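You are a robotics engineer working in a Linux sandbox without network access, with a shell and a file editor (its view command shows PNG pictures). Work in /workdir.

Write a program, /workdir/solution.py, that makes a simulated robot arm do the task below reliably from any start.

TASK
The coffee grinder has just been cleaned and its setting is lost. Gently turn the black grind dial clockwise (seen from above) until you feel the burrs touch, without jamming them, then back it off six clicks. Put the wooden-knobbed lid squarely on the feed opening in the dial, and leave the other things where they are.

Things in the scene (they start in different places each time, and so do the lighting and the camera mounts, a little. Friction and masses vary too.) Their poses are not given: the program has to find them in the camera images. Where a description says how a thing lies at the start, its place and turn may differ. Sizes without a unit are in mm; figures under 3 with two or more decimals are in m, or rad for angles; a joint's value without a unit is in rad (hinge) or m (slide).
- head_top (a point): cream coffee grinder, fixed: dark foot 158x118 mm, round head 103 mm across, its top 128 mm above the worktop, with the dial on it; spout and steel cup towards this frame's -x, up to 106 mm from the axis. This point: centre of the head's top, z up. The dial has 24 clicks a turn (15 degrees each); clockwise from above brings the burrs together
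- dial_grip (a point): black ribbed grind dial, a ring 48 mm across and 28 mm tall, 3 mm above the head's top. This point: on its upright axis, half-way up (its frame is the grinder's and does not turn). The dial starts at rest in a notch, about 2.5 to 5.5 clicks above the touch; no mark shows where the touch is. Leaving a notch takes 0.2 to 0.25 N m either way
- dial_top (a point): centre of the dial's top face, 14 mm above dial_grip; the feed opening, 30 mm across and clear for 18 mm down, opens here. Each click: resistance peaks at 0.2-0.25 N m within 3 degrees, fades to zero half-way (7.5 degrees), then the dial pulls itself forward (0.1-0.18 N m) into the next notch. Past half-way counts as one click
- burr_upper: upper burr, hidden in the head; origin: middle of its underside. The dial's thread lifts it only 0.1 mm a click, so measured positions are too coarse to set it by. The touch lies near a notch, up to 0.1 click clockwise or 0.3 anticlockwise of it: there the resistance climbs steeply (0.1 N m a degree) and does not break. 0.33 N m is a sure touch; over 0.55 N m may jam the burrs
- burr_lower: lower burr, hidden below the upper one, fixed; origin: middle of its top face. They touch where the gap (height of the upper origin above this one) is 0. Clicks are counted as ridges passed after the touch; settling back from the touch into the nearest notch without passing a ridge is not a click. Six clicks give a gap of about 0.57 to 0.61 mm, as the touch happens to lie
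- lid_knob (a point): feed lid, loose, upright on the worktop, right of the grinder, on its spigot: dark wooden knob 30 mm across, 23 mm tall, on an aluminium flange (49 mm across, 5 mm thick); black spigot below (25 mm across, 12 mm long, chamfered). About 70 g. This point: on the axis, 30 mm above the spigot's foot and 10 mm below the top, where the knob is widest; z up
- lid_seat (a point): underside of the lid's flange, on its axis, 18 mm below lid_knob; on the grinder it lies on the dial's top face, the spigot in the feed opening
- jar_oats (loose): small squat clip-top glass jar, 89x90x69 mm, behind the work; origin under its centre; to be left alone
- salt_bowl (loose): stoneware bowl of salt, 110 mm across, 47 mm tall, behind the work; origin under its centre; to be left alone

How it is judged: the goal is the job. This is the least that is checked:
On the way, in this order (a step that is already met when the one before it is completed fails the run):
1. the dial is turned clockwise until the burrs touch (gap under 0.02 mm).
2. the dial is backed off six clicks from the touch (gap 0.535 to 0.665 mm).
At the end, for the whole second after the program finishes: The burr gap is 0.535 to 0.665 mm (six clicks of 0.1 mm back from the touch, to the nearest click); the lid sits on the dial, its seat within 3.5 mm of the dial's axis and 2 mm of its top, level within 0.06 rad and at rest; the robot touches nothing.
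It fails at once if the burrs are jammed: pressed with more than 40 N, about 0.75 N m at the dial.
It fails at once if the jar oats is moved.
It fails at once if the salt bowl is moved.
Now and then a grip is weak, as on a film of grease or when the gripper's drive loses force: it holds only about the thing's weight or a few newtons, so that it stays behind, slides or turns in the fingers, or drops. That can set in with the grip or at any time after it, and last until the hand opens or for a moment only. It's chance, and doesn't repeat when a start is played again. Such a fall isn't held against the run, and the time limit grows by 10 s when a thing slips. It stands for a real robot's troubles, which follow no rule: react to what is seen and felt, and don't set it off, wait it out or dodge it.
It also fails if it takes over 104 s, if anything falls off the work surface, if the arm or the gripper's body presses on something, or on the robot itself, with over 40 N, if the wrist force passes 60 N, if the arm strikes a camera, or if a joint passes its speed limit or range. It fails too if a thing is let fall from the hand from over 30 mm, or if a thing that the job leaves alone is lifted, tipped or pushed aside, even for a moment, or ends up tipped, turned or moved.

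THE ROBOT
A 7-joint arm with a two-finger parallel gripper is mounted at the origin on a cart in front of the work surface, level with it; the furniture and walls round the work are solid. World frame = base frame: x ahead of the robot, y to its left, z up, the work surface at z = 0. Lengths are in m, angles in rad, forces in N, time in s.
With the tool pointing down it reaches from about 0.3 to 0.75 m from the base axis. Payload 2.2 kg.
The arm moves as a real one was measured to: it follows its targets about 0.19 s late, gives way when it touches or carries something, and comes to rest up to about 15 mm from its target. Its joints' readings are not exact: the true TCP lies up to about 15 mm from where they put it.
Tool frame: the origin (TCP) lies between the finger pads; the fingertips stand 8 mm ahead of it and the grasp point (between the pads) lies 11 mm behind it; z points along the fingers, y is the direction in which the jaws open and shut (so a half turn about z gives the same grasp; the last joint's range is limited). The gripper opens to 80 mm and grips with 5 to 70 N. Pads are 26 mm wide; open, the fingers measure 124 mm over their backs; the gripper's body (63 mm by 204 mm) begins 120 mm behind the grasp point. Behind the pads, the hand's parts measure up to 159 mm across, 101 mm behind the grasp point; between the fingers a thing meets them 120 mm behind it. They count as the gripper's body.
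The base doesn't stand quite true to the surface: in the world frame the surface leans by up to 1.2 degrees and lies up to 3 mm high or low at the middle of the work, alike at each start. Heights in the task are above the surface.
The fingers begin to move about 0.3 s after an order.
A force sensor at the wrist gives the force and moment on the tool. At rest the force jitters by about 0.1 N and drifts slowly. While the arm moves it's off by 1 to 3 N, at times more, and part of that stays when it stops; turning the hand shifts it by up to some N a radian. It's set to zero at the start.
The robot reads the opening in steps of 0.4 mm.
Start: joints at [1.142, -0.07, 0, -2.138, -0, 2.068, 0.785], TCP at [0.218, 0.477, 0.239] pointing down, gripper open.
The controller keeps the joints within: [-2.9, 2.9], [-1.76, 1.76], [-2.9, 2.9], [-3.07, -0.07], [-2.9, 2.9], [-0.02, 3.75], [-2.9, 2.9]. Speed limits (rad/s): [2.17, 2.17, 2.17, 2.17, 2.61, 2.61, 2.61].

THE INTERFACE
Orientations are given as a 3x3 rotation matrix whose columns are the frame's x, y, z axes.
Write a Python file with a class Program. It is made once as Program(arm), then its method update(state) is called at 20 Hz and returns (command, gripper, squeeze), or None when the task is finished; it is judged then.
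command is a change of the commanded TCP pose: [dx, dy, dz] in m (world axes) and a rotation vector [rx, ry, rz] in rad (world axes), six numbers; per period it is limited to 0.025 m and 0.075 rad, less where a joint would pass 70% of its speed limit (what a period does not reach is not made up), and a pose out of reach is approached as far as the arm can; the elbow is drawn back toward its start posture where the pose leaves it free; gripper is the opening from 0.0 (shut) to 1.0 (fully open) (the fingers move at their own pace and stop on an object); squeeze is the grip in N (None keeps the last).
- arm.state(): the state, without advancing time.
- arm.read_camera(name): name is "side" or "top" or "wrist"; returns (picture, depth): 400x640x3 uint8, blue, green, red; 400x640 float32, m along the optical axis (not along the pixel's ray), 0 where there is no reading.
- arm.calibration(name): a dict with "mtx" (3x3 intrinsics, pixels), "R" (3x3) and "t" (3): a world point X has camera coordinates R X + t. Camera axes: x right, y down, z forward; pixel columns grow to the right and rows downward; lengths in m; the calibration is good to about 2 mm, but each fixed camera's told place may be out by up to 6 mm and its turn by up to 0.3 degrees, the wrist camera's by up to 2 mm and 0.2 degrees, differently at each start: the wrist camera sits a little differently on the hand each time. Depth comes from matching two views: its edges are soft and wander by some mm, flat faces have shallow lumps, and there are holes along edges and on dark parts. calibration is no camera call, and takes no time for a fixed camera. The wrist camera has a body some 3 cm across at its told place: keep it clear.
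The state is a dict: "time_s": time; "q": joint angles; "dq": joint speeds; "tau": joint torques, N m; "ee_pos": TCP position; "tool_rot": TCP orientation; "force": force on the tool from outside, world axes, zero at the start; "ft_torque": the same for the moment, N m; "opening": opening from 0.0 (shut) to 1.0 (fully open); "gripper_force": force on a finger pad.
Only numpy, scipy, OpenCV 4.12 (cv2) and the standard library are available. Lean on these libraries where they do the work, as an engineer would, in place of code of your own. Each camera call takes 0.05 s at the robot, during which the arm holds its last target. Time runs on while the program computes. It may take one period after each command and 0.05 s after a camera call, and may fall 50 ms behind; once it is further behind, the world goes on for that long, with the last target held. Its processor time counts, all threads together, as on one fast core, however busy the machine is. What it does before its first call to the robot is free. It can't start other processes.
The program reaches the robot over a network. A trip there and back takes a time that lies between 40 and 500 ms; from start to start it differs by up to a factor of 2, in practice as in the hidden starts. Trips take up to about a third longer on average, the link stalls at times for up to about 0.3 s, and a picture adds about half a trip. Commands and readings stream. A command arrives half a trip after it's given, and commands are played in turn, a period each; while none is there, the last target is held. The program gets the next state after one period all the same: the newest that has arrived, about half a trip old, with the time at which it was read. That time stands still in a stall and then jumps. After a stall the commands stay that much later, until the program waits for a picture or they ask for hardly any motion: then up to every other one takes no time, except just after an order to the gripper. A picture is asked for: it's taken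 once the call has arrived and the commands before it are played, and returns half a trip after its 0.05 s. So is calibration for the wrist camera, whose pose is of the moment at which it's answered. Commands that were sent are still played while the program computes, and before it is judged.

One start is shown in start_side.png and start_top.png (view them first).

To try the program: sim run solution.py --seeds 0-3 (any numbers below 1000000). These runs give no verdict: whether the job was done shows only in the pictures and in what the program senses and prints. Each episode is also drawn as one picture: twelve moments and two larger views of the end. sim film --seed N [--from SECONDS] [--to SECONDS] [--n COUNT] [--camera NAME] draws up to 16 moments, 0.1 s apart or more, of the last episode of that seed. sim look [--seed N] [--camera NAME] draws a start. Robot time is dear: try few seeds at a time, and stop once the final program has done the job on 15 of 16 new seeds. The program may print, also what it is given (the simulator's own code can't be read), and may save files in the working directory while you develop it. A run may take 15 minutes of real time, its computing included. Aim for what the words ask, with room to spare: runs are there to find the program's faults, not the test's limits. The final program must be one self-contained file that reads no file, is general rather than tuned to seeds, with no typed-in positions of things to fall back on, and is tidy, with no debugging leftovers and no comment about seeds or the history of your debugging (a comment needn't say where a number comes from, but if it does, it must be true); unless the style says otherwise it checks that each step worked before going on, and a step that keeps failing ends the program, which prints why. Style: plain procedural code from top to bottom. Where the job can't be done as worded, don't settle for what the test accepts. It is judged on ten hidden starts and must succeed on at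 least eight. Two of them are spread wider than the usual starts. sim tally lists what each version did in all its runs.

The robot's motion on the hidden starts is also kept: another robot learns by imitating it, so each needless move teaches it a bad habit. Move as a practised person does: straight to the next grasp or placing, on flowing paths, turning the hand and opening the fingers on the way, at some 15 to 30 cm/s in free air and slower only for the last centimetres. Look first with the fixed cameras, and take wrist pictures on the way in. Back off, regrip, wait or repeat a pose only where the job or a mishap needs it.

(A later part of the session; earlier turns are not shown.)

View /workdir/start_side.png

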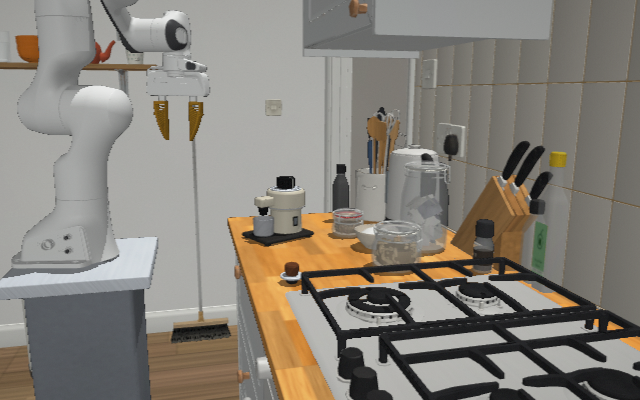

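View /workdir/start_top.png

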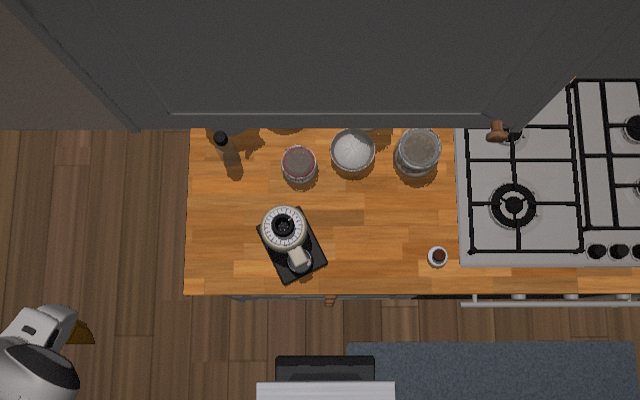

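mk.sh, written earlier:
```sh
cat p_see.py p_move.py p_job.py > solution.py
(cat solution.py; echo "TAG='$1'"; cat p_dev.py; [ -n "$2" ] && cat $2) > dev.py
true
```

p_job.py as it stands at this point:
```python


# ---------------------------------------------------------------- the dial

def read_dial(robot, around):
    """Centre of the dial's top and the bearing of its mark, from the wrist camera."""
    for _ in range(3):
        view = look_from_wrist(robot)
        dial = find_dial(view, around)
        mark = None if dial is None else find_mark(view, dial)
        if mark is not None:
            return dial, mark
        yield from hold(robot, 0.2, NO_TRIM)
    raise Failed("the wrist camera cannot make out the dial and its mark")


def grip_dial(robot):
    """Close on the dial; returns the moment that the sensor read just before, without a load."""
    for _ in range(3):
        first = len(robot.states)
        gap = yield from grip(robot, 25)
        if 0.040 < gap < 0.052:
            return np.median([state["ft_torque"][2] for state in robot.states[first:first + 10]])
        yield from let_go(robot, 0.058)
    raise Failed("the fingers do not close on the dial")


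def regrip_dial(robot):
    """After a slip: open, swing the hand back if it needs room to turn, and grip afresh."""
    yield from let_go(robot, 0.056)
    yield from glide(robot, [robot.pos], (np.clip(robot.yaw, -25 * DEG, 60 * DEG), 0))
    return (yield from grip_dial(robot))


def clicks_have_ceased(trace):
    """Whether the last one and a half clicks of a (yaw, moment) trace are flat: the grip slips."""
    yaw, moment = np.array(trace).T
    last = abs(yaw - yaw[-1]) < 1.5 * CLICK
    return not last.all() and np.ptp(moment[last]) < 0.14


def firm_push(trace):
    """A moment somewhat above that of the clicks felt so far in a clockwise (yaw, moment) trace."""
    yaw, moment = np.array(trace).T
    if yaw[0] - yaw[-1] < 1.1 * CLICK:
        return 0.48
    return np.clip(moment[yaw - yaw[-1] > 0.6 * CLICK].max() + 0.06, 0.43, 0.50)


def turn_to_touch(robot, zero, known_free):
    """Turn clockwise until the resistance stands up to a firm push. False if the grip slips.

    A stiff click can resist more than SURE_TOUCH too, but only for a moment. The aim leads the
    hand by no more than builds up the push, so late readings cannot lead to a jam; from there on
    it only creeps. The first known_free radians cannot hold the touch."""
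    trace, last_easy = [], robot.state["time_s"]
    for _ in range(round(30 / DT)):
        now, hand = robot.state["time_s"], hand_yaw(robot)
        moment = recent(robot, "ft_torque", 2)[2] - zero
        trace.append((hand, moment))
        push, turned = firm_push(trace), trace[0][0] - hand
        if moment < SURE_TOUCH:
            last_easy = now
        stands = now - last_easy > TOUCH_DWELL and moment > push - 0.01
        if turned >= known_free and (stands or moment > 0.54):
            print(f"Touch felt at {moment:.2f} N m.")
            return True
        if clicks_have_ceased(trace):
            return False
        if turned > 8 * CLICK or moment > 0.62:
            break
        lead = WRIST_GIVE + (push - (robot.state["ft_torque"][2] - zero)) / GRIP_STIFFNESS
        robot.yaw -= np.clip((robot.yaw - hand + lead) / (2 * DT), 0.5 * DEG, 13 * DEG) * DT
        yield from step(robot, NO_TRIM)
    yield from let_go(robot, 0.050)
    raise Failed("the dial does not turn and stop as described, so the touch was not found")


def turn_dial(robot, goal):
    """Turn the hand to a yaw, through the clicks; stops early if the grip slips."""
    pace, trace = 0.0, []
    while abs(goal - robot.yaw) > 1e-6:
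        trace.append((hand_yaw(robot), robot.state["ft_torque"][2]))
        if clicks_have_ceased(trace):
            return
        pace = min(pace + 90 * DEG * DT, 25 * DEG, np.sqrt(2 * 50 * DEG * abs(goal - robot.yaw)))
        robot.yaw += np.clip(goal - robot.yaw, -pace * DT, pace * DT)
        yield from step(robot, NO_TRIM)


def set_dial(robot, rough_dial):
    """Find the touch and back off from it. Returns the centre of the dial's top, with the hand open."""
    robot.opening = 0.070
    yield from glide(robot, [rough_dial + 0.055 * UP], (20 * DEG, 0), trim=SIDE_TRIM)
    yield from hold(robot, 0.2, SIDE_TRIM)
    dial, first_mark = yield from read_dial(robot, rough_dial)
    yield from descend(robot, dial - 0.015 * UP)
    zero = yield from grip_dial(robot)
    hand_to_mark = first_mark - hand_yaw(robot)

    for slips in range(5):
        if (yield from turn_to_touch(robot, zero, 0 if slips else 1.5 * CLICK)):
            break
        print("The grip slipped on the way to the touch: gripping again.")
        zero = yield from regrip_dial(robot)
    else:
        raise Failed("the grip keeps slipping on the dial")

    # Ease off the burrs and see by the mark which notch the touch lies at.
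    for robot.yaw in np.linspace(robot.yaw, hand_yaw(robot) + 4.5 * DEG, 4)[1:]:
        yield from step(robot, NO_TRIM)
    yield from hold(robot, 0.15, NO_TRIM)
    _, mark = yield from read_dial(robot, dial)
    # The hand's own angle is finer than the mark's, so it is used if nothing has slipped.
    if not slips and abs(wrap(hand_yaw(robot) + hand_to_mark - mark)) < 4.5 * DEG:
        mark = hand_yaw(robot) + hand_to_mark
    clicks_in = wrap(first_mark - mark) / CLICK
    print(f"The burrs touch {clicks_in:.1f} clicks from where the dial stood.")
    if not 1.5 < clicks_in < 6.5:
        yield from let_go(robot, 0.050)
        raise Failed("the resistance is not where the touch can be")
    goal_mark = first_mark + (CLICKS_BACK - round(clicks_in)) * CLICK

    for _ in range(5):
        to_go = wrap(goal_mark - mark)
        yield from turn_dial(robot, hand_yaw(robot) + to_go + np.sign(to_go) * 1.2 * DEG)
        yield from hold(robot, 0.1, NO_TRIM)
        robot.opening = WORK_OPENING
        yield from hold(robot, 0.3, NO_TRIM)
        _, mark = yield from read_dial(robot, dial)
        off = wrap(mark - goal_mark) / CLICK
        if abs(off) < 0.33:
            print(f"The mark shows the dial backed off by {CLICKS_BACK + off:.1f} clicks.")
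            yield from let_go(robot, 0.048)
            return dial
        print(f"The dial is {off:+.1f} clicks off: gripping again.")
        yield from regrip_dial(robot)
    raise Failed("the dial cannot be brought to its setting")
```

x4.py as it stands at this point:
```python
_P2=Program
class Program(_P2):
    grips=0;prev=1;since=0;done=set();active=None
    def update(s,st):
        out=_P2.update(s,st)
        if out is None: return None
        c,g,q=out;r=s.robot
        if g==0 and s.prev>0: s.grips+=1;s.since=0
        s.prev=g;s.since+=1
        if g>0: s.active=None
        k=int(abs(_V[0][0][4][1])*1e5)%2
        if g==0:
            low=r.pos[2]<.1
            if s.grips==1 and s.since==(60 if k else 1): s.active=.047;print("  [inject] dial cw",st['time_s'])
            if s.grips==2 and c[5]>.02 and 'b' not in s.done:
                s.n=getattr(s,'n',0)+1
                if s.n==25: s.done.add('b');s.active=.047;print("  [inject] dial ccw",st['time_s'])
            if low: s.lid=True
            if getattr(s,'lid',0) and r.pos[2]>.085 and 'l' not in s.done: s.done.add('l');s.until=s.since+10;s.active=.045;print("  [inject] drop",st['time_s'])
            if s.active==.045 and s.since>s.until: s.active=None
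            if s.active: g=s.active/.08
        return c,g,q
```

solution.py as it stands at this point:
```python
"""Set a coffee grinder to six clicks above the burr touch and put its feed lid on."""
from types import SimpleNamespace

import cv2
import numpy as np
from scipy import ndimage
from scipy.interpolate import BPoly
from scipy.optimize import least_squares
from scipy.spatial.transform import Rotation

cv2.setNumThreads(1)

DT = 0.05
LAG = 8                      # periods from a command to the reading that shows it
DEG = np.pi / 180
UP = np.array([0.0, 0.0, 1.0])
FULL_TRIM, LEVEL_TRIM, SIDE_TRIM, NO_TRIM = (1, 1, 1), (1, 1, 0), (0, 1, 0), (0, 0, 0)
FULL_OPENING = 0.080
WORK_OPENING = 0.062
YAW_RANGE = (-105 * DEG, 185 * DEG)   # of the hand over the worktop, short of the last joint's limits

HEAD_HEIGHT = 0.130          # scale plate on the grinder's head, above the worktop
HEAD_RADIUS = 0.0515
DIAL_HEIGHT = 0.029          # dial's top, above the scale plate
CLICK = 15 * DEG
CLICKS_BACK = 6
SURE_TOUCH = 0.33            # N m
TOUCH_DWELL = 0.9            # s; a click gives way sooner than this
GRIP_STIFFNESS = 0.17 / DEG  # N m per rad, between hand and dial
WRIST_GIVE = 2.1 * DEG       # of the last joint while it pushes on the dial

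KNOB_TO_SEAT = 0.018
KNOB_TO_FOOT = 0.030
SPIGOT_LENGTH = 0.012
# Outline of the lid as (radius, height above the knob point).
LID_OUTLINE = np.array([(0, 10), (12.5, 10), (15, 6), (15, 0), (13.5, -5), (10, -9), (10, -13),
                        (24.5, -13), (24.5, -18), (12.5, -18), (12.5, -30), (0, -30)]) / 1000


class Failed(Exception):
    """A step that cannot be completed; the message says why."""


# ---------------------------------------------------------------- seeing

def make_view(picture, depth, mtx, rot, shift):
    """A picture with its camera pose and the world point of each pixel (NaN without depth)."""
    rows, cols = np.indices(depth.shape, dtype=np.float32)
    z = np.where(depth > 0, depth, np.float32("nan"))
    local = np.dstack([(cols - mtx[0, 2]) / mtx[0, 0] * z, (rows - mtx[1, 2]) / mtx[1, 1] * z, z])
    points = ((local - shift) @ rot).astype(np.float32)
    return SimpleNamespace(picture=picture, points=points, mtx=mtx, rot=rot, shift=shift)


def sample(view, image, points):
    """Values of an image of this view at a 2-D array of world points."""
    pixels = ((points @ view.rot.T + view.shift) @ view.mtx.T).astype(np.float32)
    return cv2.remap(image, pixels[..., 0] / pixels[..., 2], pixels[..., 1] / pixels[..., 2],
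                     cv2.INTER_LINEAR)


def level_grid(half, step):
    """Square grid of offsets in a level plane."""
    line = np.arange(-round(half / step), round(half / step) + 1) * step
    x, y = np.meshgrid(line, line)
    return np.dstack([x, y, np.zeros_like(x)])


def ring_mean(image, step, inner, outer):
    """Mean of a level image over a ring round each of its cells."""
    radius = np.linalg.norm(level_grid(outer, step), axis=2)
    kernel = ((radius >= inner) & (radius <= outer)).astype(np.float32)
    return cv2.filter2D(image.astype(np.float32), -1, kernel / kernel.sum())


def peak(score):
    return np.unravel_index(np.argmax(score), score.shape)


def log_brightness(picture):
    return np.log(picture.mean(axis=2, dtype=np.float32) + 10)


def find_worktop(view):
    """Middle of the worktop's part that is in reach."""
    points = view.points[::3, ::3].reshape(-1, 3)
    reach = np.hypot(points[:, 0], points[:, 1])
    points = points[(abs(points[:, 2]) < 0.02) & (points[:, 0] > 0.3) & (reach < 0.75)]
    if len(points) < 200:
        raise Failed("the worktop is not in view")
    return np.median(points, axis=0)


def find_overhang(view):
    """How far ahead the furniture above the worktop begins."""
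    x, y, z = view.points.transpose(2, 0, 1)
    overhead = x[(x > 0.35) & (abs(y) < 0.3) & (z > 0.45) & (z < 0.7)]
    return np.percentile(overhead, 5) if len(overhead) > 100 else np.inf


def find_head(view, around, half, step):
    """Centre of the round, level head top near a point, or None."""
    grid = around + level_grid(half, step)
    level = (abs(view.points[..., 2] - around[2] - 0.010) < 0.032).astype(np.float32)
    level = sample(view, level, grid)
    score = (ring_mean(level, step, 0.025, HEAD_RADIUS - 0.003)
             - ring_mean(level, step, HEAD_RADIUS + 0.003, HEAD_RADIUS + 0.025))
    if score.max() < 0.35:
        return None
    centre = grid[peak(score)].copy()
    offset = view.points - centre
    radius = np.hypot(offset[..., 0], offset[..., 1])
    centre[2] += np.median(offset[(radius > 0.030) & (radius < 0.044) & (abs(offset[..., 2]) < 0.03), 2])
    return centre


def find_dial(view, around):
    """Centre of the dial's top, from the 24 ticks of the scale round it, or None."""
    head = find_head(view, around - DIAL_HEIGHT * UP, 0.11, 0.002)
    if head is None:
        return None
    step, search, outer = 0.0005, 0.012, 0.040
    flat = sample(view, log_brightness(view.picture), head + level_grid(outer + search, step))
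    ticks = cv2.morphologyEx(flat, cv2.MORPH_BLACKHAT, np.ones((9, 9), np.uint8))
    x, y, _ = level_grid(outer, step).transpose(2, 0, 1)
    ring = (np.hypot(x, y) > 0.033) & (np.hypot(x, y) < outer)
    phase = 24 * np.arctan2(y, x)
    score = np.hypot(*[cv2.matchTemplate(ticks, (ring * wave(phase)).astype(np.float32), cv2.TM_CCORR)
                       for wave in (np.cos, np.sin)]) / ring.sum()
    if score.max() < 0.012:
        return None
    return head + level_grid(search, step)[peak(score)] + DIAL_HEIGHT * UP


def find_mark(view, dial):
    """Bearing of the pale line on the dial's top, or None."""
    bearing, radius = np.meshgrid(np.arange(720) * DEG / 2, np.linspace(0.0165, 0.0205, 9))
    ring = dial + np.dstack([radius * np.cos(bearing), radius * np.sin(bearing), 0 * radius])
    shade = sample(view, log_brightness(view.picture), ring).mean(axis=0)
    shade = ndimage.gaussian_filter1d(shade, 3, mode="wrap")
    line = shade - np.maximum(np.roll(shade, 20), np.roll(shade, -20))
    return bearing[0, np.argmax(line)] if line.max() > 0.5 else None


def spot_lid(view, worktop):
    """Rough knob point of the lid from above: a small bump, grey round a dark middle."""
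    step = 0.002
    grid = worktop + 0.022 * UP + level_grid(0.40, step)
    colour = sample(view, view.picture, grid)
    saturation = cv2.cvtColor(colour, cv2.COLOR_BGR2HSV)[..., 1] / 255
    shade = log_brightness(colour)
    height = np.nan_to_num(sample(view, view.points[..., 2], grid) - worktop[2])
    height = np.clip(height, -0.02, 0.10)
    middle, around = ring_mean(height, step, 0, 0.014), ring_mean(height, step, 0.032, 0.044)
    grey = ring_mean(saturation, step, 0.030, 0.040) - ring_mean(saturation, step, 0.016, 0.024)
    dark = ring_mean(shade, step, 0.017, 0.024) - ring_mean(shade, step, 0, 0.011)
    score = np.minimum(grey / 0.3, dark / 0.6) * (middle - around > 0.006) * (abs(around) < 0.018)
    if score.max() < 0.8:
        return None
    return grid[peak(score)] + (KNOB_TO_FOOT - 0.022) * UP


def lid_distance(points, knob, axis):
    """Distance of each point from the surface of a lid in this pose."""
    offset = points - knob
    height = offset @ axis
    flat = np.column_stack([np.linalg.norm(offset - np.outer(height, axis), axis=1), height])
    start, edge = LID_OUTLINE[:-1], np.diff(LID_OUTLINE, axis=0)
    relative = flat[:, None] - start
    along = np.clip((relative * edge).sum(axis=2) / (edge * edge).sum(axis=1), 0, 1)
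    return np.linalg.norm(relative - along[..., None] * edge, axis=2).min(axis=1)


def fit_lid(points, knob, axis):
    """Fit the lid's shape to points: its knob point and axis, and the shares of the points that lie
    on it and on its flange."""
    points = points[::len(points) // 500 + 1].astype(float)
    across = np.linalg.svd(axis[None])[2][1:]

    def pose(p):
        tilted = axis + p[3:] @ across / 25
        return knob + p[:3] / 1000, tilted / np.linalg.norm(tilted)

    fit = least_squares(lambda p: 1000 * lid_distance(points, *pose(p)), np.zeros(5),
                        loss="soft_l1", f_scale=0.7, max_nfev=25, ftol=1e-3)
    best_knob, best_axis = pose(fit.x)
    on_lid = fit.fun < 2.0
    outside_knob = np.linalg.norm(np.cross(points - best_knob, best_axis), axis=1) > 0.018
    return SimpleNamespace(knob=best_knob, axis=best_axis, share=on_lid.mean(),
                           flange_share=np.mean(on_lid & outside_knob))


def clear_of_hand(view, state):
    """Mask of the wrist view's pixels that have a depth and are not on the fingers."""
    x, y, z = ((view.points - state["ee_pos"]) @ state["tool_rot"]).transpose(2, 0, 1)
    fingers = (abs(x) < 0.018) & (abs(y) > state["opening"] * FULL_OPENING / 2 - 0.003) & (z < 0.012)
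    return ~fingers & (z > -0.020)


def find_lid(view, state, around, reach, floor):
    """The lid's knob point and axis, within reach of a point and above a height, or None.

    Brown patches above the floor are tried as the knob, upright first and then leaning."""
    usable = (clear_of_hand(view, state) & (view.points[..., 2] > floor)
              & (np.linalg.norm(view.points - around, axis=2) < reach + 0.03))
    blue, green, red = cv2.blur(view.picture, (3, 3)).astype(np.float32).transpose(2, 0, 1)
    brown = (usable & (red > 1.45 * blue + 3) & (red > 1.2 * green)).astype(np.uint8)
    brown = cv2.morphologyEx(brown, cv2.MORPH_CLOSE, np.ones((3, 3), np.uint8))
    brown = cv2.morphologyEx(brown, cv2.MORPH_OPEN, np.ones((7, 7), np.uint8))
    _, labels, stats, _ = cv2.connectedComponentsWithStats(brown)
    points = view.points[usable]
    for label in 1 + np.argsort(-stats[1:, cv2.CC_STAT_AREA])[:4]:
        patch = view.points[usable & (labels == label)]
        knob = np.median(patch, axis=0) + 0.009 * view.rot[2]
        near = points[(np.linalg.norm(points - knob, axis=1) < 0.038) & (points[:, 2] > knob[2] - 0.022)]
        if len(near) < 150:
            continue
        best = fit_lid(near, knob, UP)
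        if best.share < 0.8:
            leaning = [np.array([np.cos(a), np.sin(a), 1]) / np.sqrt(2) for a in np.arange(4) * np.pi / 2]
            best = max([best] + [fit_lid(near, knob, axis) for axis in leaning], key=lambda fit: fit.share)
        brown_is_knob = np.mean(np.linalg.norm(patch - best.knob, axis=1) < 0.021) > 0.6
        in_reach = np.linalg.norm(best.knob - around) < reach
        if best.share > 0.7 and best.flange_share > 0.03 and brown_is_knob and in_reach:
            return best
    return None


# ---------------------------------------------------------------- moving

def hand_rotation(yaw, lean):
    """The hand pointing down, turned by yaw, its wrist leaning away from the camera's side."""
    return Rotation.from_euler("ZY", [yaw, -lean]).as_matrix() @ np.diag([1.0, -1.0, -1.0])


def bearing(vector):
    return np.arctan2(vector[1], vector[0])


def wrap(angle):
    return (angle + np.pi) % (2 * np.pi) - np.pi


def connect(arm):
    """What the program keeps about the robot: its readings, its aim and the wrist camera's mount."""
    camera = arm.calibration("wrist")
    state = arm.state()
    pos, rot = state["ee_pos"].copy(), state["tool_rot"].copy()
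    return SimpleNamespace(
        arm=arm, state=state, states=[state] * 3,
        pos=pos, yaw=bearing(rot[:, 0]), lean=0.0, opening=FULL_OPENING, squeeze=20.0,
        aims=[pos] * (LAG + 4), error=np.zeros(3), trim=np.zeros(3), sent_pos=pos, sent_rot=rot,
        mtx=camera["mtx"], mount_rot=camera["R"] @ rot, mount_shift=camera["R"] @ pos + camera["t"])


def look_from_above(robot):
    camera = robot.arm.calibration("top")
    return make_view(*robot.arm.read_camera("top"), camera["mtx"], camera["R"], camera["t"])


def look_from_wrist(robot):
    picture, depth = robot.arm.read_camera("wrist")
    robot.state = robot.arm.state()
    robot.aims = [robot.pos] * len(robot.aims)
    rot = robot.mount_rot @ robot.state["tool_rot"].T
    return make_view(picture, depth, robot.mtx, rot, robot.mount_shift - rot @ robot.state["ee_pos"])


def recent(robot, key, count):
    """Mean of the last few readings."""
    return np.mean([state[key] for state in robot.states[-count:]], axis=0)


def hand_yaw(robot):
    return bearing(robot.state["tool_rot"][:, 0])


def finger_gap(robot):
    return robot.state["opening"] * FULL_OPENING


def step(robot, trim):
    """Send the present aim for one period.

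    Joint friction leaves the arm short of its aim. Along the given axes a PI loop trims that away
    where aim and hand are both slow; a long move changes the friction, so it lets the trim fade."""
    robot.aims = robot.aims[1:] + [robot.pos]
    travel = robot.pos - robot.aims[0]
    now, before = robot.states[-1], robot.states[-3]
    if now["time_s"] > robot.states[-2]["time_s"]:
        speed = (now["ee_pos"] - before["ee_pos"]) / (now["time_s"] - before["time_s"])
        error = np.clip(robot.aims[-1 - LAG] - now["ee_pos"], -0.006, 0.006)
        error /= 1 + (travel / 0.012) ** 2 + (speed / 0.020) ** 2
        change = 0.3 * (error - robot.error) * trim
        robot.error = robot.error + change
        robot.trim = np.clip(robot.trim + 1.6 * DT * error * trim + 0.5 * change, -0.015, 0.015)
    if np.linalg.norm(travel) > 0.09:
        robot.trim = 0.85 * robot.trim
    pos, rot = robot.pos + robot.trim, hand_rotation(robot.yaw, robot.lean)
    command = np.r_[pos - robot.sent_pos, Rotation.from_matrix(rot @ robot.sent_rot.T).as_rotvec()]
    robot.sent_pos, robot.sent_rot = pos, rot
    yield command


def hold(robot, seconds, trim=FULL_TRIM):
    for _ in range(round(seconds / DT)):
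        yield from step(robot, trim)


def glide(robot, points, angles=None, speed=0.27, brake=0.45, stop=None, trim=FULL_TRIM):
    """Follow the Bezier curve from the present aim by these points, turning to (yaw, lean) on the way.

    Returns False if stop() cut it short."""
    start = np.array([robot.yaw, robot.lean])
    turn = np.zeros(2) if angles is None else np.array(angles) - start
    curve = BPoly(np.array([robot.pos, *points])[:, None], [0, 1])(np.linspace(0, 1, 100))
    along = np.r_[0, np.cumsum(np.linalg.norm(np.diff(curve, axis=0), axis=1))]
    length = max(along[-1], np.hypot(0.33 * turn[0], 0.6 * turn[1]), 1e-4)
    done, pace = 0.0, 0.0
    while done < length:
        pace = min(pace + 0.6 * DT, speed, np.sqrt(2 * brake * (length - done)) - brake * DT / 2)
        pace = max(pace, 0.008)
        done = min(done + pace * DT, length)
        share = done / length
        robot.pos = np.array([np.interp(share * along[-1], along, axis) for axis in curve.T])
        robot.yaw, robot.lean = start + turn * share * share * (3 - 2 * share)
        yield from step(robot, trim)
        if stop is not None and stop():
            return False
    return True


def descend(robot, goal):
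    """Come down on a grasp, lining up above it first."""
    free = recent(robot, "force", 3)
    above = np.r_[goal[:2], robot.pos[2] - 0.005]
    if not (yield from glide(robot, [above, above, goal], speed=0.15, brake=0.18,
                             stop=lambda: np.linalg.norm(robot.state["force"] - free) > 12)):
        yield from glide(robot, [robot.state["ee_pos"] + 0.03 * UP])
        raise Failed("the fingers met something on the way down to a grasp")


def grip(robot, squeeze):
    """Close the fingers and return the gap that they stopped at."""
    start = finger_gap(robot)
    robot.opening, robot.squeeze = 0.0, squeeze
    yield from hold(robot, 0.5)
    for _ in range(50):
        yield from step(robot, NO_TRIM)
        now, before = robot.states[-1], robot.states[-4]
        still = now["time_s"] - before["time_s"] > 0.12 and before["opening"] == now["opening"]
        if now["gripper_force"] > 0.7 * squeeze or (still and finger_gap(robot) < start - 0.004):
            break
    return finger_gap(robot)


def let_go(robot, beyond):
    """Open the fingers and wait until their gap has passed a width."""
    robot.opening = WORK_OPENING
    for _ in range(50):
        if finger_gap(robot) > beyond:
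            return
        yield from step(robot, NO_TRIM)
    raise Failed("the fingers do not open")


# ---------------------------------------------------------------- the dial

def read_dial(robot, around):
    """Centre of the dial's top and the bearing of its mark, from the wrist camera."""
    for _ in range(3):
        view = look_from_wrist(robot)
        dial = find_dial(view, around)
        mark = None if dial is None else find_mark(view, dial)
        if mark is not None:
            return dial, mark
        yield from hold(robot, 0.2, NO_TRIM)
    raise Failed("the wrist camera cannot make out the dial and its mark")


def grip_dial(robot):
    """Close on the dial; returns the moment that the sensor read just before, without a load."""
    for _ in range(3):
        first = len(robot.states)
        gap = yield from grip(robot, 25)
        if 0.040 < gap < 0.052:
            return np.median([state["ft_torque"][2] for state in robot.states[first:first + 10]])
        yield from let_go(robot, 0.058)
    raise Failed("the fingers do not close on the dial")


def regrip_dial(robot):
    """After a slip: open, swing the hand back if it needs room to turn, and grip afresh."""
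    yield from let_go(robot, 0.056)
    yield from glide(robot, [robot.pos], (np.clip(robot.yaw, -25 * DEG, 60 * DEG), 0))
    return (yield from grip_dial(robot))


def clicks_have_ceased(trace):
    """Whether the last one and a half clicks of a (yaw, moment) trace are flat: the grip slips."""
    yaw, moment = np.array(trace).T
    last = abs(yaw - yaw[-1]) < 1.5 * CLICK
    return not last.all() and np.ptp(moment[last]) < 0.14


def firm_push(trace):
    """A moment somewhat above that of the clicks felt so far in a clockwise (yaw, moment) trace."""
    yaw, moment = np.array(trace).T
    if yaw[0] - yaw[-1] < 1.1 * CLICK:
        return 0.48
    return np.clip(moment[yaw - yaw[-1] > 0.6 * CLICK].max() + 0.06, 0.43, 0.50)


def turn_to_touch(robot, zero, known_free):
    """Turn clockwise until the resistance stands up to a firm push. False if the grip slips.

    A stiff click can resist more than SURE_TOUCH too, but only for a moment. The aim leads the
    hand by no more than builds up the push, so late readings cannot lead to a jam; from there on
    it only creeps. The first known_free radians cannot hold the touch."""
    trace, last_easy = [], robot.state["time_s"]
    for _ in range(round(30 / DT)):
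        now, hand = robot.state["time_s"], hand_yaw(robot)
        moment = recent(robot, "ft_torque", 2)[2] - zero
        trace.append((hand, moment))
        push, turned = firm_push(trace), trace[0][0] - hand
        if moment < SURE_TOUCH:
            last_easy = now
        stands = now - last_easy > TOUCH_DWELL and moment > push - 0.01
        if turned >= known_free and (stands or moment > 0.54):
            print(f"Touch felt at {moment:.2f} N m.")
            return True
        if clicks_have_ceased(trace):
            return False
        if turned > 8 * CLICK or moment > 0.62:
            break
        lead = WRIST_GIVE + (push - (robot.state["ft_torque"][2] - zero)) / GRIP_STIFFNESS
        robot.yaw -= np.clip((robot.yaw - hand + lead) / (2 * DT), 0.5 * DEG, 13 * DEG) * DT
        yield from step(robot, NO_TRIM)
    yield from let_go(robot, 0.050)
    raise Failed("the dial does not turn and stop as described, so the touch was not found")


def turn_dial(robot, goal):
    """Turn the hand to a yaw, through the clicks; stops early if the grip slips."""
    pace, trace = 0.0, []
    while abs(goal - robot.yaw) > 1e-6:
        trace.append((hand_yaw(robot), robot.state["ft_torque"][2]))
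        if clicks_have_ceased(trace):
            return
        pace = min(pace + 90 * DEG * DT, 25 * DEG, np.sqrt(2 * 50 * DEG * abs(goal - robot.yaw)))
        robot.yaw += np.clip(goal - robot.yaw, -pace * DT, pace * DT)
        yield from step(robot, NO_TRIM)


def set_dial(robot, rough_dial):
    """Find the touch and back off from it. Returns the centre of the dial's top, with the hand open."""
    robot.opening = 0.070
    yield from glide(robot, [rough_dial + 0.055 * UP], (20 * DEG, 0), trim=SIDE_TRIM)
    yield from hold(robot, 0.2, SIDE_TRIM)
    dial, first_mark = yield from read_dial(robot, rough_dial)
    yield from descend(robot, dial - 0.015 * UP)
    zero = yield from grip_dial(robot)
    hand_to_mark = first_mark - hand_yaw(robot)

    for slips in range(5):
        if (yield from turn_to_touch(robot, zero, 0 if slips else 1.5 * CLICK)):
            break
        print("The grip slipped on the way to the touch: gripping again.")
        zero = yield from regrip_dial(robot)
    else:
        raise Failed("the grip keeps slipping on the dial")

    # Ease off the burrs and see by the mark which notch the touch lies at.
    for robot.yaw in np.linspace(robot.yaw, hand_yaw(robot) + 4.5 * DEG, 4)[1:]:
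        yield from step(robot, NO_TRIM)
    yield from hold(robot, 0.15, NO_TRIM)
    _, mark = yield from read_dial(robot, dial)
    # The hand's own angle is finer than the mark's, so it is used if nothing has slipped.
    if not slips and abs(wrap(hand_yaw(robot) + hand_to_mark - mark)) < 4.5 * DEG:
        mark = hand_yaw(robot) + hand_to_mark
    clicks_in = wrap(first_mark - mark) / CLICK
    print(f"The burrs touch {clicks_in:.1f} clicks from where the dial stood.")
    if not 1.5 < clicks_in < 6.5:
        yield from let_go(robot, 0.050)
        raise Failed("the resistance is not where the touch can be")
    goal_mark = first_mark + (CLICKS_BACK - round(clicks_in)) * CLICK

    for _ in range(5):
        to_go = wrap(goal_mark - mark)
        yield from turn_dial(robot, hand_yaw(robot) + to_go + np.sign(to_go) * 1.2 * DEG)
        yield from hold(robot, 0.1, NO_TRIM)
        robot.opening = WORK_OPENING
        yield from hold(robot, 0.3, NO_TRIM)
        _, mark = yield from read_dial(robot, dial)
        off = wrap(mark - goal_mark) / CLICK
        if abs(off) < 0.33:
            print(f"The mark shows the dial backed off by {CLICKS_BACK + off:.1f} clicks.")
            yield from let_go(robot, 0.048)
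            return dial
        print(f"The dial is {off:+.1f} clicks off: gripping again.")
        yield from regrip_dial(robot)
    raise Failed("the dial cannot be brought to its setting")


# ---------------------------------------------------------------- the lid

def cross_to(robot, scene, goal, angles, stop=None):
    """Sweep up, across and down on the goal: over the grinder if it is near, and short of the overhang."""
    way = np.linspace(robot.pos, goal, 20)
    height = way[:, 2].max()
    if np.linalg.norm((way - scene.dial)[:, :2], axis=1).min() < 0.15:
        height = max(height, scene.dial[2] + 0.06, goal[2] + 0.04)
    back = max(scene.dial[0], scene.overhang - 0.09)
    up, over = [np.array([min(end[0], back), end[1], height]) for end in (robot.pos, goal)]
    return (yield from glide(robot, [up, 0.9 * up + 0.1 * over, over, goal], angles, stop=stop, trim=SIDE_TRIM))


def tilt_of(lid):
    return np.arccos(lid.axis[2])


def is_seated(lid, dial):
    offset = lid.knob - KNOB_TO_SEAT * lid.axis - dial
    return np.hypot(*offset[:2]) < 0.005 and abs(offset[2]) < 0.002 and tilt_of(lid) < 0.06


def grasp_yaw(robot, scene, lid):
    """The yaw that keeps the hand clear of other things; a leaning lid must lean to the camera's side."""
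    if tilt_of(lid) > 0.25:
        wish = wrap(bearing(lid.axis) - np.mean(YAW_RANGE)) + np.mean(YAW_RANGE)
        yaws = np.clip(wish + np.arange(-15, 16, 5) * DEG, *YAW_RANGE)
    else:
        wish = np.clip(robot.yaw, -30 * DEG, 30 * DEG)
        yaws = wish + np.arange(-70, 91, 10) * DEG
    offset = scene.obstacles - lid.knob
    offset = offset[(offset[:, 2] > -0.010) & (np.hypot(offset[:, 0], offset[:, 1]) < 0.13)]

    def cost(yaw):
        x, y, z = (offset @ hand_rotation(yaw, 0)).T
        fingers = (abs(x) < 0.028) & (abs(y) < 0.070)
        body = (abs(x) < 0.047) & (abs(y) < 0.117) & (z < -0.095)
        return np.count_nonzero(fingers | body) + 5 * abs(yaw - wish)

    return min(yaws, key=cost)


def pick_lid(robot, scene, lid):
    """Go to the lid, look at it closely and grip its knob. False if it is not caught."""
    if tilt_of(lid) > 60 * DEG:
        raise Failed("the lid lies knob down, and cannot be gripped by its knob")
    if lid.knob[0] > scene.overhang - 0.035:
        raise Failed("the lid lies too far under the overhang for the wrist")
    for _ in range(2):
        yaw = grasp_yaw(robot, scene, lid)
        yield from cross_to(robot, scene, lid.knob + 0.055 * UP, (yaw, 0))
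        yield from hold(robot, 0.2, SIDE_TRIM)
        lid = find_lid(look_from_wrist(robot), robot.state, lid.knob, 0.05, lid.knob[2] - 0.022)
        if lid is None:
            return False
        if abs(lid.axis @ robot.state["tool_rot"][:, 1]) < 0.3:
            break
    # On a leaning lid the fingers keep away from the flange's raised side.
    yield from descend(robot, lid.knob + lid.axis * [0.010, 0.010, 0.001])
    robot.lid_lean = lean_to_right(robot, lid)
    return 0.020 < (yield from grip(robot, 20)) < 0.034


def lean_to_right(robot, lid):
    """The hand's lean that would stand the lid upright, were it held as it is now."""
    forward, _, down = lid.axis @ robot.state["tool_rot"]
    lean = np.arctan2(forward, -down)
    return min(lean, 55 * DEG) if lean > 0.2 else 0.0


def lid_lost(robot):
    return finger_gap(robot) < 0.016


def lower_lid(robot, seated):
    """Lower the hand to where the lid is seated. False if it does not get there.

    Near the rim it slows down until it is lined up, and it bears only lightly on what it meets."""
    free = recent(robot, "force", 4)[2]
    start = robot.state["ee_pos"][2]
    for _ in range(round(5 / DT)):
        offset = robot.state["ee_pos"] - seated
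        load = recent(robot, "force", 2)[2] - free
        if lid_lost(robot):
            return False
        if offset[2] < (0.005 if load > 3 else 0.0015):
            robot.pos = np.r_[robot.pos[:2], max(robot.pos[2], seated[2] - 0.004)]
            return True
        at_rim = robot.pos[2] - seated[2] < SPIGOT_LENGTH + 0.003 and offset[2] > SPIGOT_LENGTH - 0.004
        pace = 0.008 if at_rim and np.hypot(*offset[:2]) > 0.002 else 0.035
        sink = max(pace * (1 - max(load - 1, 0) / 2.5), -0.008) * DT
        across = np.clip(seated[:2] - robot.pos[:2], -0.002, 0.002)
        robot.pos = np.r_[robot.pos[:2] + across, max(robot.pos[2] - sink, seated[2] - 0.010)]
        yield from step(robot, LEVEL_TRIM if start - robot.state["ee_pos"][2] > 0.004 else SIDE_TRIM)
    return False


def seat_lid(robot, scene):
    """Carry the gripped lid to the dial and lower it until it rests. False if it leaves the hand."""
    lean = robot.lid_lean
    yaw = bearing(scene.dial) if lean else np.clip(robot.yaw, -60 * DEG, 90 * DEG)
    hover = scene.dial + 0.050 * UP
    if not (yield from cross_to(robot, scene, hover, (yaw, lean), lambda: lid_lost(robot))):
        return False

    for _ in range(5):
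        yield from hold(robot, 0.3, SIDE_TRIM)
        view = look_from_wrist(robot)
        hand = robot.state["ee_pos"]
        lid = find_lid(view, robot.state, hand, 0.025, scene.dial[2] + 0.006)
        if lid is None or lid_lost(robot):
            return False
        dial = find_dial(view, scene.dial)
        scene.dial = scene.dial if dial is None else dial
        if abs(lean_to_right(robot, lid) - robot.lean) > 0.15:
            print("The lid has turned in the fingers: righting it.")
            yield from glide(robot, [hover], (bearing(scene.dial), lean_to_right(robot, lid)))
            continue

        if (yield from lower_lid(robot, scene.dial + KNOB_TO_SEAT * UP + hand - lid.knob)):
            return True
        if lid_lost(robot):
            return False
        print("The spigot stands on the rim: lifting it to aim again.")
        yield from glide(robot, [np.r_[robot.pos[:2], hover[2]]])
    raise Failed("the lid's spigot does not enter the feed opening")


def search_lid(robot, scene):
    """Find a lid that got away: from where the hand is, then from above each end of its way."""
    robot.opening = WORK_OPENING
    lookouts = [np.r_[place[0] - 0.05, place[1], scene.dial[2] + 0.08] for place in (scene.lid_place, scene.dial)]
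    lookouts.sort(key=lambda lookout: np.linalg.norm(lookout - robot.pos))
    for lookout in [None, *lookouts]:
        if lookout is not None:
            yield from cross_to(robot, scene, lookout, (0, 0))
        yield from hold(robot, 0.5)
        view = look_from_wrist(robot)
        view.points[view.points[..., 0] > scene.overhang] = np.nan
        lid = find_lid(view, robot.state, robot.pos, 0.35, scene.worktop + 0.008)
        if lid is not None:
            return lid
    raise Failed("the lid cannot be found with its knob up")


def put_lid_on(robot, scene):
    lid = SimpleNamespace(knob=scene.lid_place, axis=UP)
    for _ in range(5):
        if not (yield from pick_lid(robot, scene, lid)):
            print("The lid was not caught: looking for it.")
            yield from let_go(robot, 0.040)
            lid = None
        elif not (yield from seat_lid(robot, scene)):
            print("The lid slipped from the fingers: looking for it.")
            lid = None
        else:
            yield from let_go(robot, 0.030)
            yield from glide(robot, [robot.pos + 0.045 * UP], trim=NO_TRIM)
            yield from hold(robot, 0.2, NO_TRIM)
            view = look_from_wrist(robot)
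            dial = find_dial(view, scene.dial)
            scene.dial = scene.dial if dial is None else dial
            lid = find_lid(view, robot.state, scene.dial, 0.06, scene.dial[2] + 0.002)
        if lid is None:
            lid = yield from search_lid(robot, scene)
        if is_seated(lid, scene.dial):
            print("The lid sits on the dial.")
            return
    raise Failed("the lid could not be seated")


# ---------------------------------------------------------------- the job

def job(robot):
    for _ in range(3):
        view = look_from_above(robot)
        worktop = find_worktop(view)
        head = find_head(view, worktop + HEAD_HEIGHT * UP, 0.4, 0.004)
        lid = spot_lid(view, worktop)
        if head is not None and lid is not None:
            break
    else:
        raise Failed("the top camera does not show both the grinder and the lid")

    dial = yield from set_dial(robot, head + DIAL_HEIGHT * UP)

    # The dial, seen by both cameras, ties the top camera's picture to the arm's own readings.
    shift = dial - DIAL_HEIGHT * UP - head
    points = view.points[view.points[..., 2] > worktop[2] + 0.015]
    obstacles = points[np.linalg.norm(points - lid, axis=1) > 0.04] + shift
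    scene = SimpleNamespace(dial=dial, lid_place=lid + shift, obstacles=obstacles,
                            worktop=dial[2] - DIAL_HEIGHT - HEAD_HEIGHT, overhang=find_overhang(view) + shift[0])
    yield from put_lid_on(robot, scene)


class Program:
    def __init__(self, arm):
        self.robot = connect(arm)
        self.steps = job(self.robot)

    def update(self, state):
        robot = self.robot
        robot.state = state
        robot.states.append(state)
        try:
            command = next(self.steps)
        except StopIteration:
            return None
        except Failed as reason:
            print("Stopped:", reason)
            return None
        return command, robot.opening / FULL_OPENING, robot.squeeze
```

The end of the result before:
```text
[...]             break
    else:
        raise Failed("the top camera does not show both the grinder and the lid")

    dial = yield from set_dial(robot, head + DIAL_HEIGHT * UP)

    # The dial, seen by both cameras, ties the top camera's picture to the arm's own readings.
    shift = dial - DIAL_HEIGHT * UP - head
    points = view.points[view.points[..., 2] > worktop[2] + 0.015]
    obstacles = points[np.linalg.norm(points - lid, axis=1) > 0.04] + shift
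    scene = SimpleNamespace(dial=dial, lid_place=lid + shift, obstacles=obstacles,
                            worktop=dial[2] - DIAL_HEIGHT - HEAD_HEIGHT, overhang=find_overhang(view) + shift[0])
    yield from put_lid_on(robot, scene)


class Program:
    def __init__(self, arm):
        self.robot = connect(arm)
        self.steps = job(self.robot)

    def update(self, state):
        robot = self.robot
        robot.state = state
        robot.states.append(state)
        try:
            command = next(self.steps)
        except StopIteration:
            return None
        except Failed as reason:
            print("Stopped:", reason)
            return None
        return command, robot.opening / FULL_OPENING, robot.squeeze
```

```bash
cd /workdir; python3 - <<'E'
import re
s=open('p_see.py').read()
h,t=s.split("# ---------------------------------------------------------------- seeing")
s=h+"# ---------------------------------------------------------------- seeing"+re.sub(r'\bstep\b','cell',t)
s=s.replace("FULL_TRIM, LEVEL_TRIM, SIDE_TRIM, NO_TRIM = (1, 1, 1), (1, 1, 0), (0, 1, 0), (0, 0, 0)\n","""# World axes along which the arm's standing error is trimmed. Before a descent only y is:
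# the error in x and z changes as soon as the arm starts down.
FULL_TRIM, LEVEL_TRIM, SIDE_TRIM, NO_TRIM = (1, 1, 1), (1, 1, 0), (0, 1, 0), (0, 0, 0)
""")
s=s.replace("SURE_TOUCH = 0.33            # N m\n","SURE_TOUCH = 0.33            # N m, if it lasts\nPUSH_LIMIT = 0.54            # N m; taken as the touch at once\n")
open('p_see.py','w').write(s)
s=open('p_job.py').read()
s=s.replace("np.clip(robot.yaw, -25 * DEG, 60 * DEG)","np.clip(robot.yaw, 0, 60 * DEG)").replace("moment > 0.54)","moment > PUSH_LIMIT)")
open('p_job.py','w').write(s)
s=open('p_lid.py').read()
s=s.replace("lean_to_right","righting_lean")
s=s.replace('''grip its knob. False if it is not caught."""''','''grip its knob. Returns its pose, or None if it is not caught."""''')
s=s.replace('''        if lid is None:
            return False
        if abs(lid.axis''','''        if lid is None:
            return None
        if abs(lid.axis''')
s=s.replace('''    robot.lid_lean = righting_lean(robot, lid)
    return 0.020 < (yield from grip(robot, 20)) < 0.034
''','''    gap = yield from grip(robot, 20)
    return lid if 0.020 < gap < 0.034 else None
''')
s=s.replace("def seat_lid(robot, scene):","def seat_lid(robot, scene, lid):").replace("    lean = robot.lid_lean\n",'''    knob_in_hand = (lid.knob - robot.state["ee_pos"]) @ robot.state["tool_rot"] * [1, 0, 1]
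    lean = righting_lean(robot, lid)
''')
a=s.index('        hand = robot.state["ee_pos"]\n');b=s.index("            return True\n        if lid_lost")
s=s[:a]+'''        if lid_lost(robot):
            return False
        dial = find_dial(view, scene.dial)
        scene.dial = scene.dial if dial is None else dial
        hand, hand_rot = robot.state["ee_pos"], robot.state["tool_rot"]
        lid = find_lid(view, robot.state, hand, 0.025, scene.dial[2] + 0.006)
        if lid is not None:
            knob_in_hand = (lid.knob - hand) @ hand_rot
            if abs(righting_lean(robot, lid) - robot.lean) > 0.15:
                print("The lid has turned in the fingers: righting it.")
                yield from glide(robot, [hover], (bearing(scene.dial), righting_lean(robot, lid)))
                continue

        if (yield from lower_lid(robot, scene.dial + KNOB_TO_SEAT * UP - hand_rot @ knob_in_hand)):
'''+s[b:]
s=s.replace('''        if not (yield from pick_lid(robot, scene, lid)):
            print("The lid was not caught: looking for it.")
            yield from let_go(robot, 0.040)
            lid = None
        elif not (yield from seat_lid(robot, scene)):''','''        lid = yield from pick_lid(robot, scene, lid)
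        if lid is None:
            print("The lid was not caught: looking for it.")
            yield from let_go(robot, 0.040)
        elif not (yield from seat_lid(robot, scene, lid)):''')
s=s.replace('''def put_lid_on(robot, scene):
''','''def put_lid_on(robot, scene):
    """Pick, seat and check the lid, going after it again if it gets away or sits askew."""
''')
s=s.replace('''            print("The lid sits on the dial.")
            return
''','''            off_axis, height = seat_error(lid, scene.dial)
            print(f"The lid sits on the dial: seen {1000 * off_axis:.1f} mm off its axis, "
                  f"{1000 * height:+.1f} mm in height, tilted by {tilt_of(lid):.3f} rad.")
            return
''')
s=s.replace('''def is_seated(lid, dial):
    offset = lid.knob - KNOB_TO_SEAT * lid.axis - dial
    return np.hypot(*offset[:2]) < 0.005 and abs(offset[2]) < 0.002 and tilt_of(lid) < 0.06
''','''def seat_error(lid, dial):
    """Distance of the lid's seat from the dial's axis, and its height above the dial's top."""
    offset = lid.knob - KNOB_TO_SEAT * lid.axis - dial
    return np.hypot(*offset[:2]), offset[2]


def is_seated(lid, dial):
    """A lid that is level and down on the dial has its spigot in the opening, which centres it."""
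    off_axis, height = seat_error(lid, dial)
    return off_axis < 0.005 and abs(height) < 0.002 and tilt_of(lid) < 0.06
''')
open('p_lid.py','w').write(s)
E
sh mk.sh r4; python3 -m pyflakes solution.py 2>/dev/null; sim run solution.py --seeds 100-105
```

```text
seed 100: ran (39.75 s, 1.86 s of it while the program computed)
  peaks (forces smoothed over 0.04 s; joint_speed as a share of its limit): {'wrist_N': 6.24, 'joint_speed': 0.26}
  printed:
    Touch felt at 0.44 N m.
    The burrs touch 5.2 clicks from where the dial stood.
    The mark shows the dial backed off by 6.1 clicks.
    The lid sits on the dial: seen 2.1 mm off its axis, -0.4 mm in height, tilted by 0.023 rad.
seed 101: ran (35.38 s, 0.78 s of it while the program computed)
  peaks (forces smoothed over 0.04 s; joint_speed as a share of its limit): {'wrist_N': 6.87, 'joint_speed': 0.27}
  printed:
    Touch felt at 0.51 N m.
    The burrs touch 4.0 clicks from where the dial stood.
    The mark shows the dial backed off by 6.1 clicks.
    The lid sits on the dial: seen 2.6 mm off its axis, -0.4 mm in height, tilted by 0.023 rad.
seed 102: ran (36.68 s, 1.32 s of it while the program computed)
  peaks (forces smoothed over 0.04 s; joint_speed as a share of its limit): {'wrist_N': 8.33, 'joint_speed': 0.3}
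  printed:
    Touch felt at 0.46 N m.
    The burrs touch 4.9 clicks from where the dial stood.
    The mark shows the dial backed off by 5.9 clicks.
    The lid sits on the dial: seen 2.1 mm off its axis, -0.4 mm in height, tilted by 0.015 rad.
seed 103: ran (34.63 s, 1.18 s of it while the program computed)
  peaks (forces smoothed over 0.04 s; joint_speed as a share of its limit): {'wrist_N': 6.41, 'joint_speed': 0.33}
  printed:
    Touch felt at 0.43 N m.
    The burrs touch 4.1 clicks from where the dial stood.
    The mark shows the dial backed off by 6.1 clicks.
    The lid sits on the dial: seen 1.2 mm off its axis, -0.4 mm in height, tilted by 0.021 rad.
seed 104: ran (32.53 s, 0.28 s of it while the program computed)
  peaks (forces smoothed over 0.04 s; joint_speed as a share of its limit): {'wrist_N': 7.04, 'joint_speed': 0.29}
  printed:
    Touch felt at 0.48 N m.
    The burrs touch 4.0 clicks from where the dial stood.
    The mark shows the dial backed off by 5.9 clicks.
    The lid sits on the dial: seen 2.4 mm off its axis, +0.0 mm in height, tilted by 0.016 rad.
seed 105: ran (37.81 s, 0.37 s of it while the program computed)
  peaks (forces smoothed over 0.04 s; joint_speed as a share of its limit): {'wrist_N': 6.6, 'joint_speed': 0.29}
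  printed:
    Touch felt at 0.43 N m.
    The burrs touch 4.0 clicks from where the dial stood.
    The mark shows the dial backed off by 6.1 clicks.
    The lid sits on the dial: seen 3.1 mm off its axis, -0.1 mm in height, tilted by 0.010 rad.
seed 100 drawn, picture: /workdir/pics/film_39_100.png
seed 101 drawn, picture: /workdir/pics/film_39_101.png
seed 102 drawn, picture: /workdir/pics/film_39_102.png
seed 103 drawn, picture: /workdir/pics/film_39_103.png
seed 104 drawn, picture: /workdir/pics/film_39_104.png
seed 105 drawn, picture: /workdir/pics/film_39_105.png
6 run
```

```bash
cd /workdir; cat > x5.py <<'E'
_ttt=turn_to_touch
def turn_to_touch(robot, zero, known_free):
    ok=yield from _ttt(robot, zero, known_free)
    if not ok: return ok
    h0=hand_yaw(robot);o=[]
    for i in range(160):
        m=recent(robot,"ft_torque",2)[2]-zero
        if i%4==0: o.append("%.1f:%.2f"%((h0-hand_yaw(robot))/DEG,m))
        if m>0.64: break
        robot.yaw-=1.2*DEG*DT
        yield from step(robot,NO_TRIM)
    print("beyond",*o,"end %.2f"%m)
    robot.yaw+=4*DEG
    yield from hold(robot,.3,NO_TRIM)
    raise Failed("probe done")
E
sh mk.sh x5 x5.py; for s in 100 103 105 13; do sim run dev.py --seeds $s | grep -v -e drawn -e saved -e peaks; done
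```

View /workdir/pics/film_39_105.png

```text
seed 100: ran (28.42 s, 0.12 s of it while the program computed)
  printed:
    Touch felt at 0.44 N m.
    beyond 0.0:0.44 0.1:0.43 0.3:0.38 0.5:0.40 0.7:0.42 0.9:0.43 1.1:0.46 1.3:0.48 1.5:0.44 1.8:0.47 2.0:0.50 2.2:0.52 2.3:0.51 2.6:0.55 2.8:0.52 3.1:0.55 3.3:0.56 3.5:0.58 3.7:0.60 3.9:0.61 4.1:0.61 4.4:0.62 4.5:0.62 4.8:0.65 end 0.65
    Stopped: probe done
1 run
seed 103: ran (23.2 s, 0.14 s of it while the program computed)
  printed:
    Touch felt at 0.42 N m.
    beyond 0.0:0.42 0.1:0.42 0.2:0.44 0.4:0.43 0.7:0.41 0.9:0.43 1.0:0.44 1.3:0.47 1.4:0.49 1.6:0.52 1.8:0.50 2.1:0.46 2.3:0.50 2.5:0.52 2.7:0.54 2.9:0.56 3.1:0.56 3.4:0.55 3.6:0.58 3.8:0.59 4.0:0.61 4.2:0.63 end 0.65
    Stopped: probe done
1 run
seed 105: ran (28.16 s, 0.14 s of it while the program computed)
  printed:
    Touch felt at 0.43 N m.
    beyond 0.0:0.43 0.1:0.44 0.2:0.46 0.4:0.34 0.8:0.32 1.0:0.34 1.2:0.37 1.4:0.39 1.6:0.41 1.9:0.35 2.1:0.39 2.3:0.40 2.5:0.44 2.7:0.46 2.9:0.49 3.0:0.49 3.4:0.43 3.6:0.46 3.8:0.48 4.0:0.49 4.2:0.51 4.4:0.53 4.7:0.50 4.9:0.51 5.1:0.53 5.3:0.57 5.5:0.58 5.7:0.60 5.9:0.63 6.2:0.58 6.4:0.59 6.6:0.62 6.8:0.64 end 0.65
    Stopped: probe done
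1 run
seed 13: ran (25.56 s, 0.13 s of it while the program computed)
  printed:
    Touch felt at 0.42 N m.
    beyond 0.0:0.42 0.4:0.21 0.6:0.21 0.8:0.23 1.0:0.25 1.2:0.28 1.4:0.31 1.5:0.34 1.7:0.36 2.0:0.27 2.3:0.31 2.5:0.34 2.7:0.36 2.9:0.39 3.1:0.41 3.2:0.43 3.5:0.41 3.8:0.38 4.0:0.41 4.2:0.44 4.4:0.44 4.6:0.46 4.8:0.50 5.0:0.50 5.3:0.47 5.5:0.49 5.5:0.49 5.8:0.53 6.0:0.54 6.2:0.56 6.3:0.59 6.6:0.54 6.9:0.55 7.0:0.59 7.2:0.60 7.4:0.62 end 0.65
    Stopped: probe done
1 run
```

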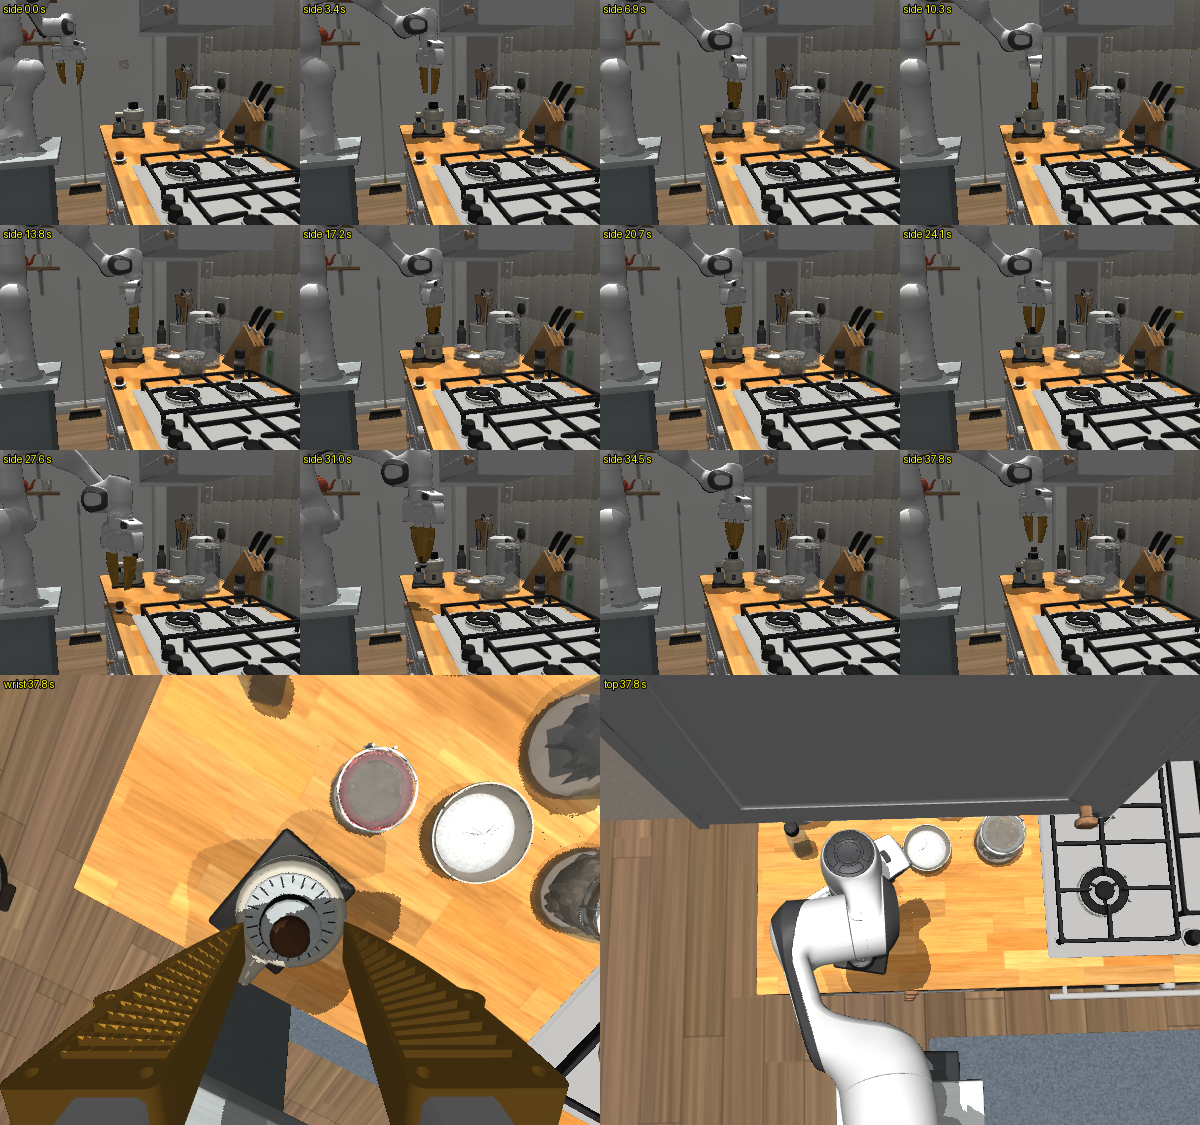

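```bash
cd /workdir; python3 - <<'E'
s=open('p_job.py').read()
s=s.replace('''    goal_mark = first_mark + (CLICKS_BACK - round(clicks_in)) * CLICK
''','''    # The push has carried the dial a little past the touch, so the rounding leans back.
    goal_mark = first_mark + (CLICKS_BACK - round(clicks_in - 0.12)) * CLICK
''')
open('p_job.py','w').write(s)
E
cat x3.py > x6.py; sed 's/if s.grips==1 and/if 0 and/; s/if s.grips==2 and/if 0 and/' x4.py >> x6.py; sh mk.sh x6 x6.py; sim run dev.py --seeds 4 | grep -v drawn;  sim run dev.py --seeds 20-22 | grep -v drawn
```

```text
seed 4: ran (38.12 s, 0.55 s of it while the program computed)
  peaks (forces smoothed over 0.04 s; joint_speed as a share of its limit): {'wrist_N': 10.12, 'joint_speed': 0.4}
  printed:
      [inject] drop 7.325
    The lid slipped from the fingers: looking for it.
      [dev] seat offset [ -58.3069 -161.4631 -144.0177] tilt 0.729 share 0.81 [0.4918 0.0257 0.1618]
    The spigot stands on the rim: lifting it to aim again.
    The spigot stands on the rim: lifting it to aim again.
      [dev] seat offset [ 1.9804 -1.6369  0.1878] tilt 0.018 share 0.93 [0.4913 0.0302 0.1668]
    The lid sits on the dial: seen 2.6 mm off its axis, +0.2 mm in height, tilted by 0.018 rad.
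    saved data/x6_56823.pkl
1 run
seed 20: ran (22.17 s, 0.34 s of it while the program computed)
  peaks (forces smoothed over 0.04 s; joint_speed as a share of its limit): {'wrist_N': 6.81, 'joint_speed': 0.26}
  printed:
      [inject] drop 8.15
    The lid slipped from the fingers: looking for it.
      [dev] seat offset [ -43.1278 -331.7771 -145.7079] tilt 0.021 share 0.84 [0.5239 0.0783 0.1646]
      [dev] seat offset [ 1.7937 -1.1105  0.0098] tilt 0.006 share 0.92 [0.5234 0.0768 0.1646]
    The lid sits on the dial: seen 2.1 mm off its axis, +0.0 mm in height, tilted by 0.006 rad.
    saved data/x6_55028.pkl
seed 21: ran (46.77 s, 0.7 s of it while the program computed)
  peaks (forces smoothed over 0.04 s; joint_speed as a share of its limit): {'wrist_N': 6.15, 'joint_speed': 0.37}
  printed:
      [inject] drop 7.5583
    The lid slipped from the fingers: looking for it.
      [dev] seat offset [ -19.7107 -296.1673 -142.4965] tilt 0.684 share 0.75 [0.5432 0.0653 0.1646]
    The spigot stands on the rim: lifting it to aim again.
    The spigot stands on the rim: lifting it to aim again.
    The spigot stands on the rim: lifting it to aim again.
    The spigot stands on the rim: lifting it to aim again.
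    The spigot stands on the rim: lifting it to aim again.
    Stopped: the lid's spigot does not enter the feed opening
    saved data/x6_57540.pkl
seed 22: ran (20.73 s, 0.4 s of it while the program computed)
  peaks (forces smoothed over 0.04 s; joint_speed as a share of its limit): {'wrist_N': 6.43, 'joint_speed': 0.29}
  printed:
      [inject] drop 8.0417
    The lid slipped from the fingers: looking for it.
      [dev] seat offset [ -55.9253 -166.9438 -144.408 ] tilt 0.008 share 0.83 [ 0.5096 -0.0798  0.1655]
      [dev] seat offset [ 0.8584 -1.0521 -0.1882] tilt 0.020 share 0.91 [ 0.5081 -0.0808  0.1657]
    The lid sits on the dial: seen 1.4 mm off its axis, -0.2 mm in height, tilted by 0.020 rad.
    saved data/x6_56945.pkl
3 run
```

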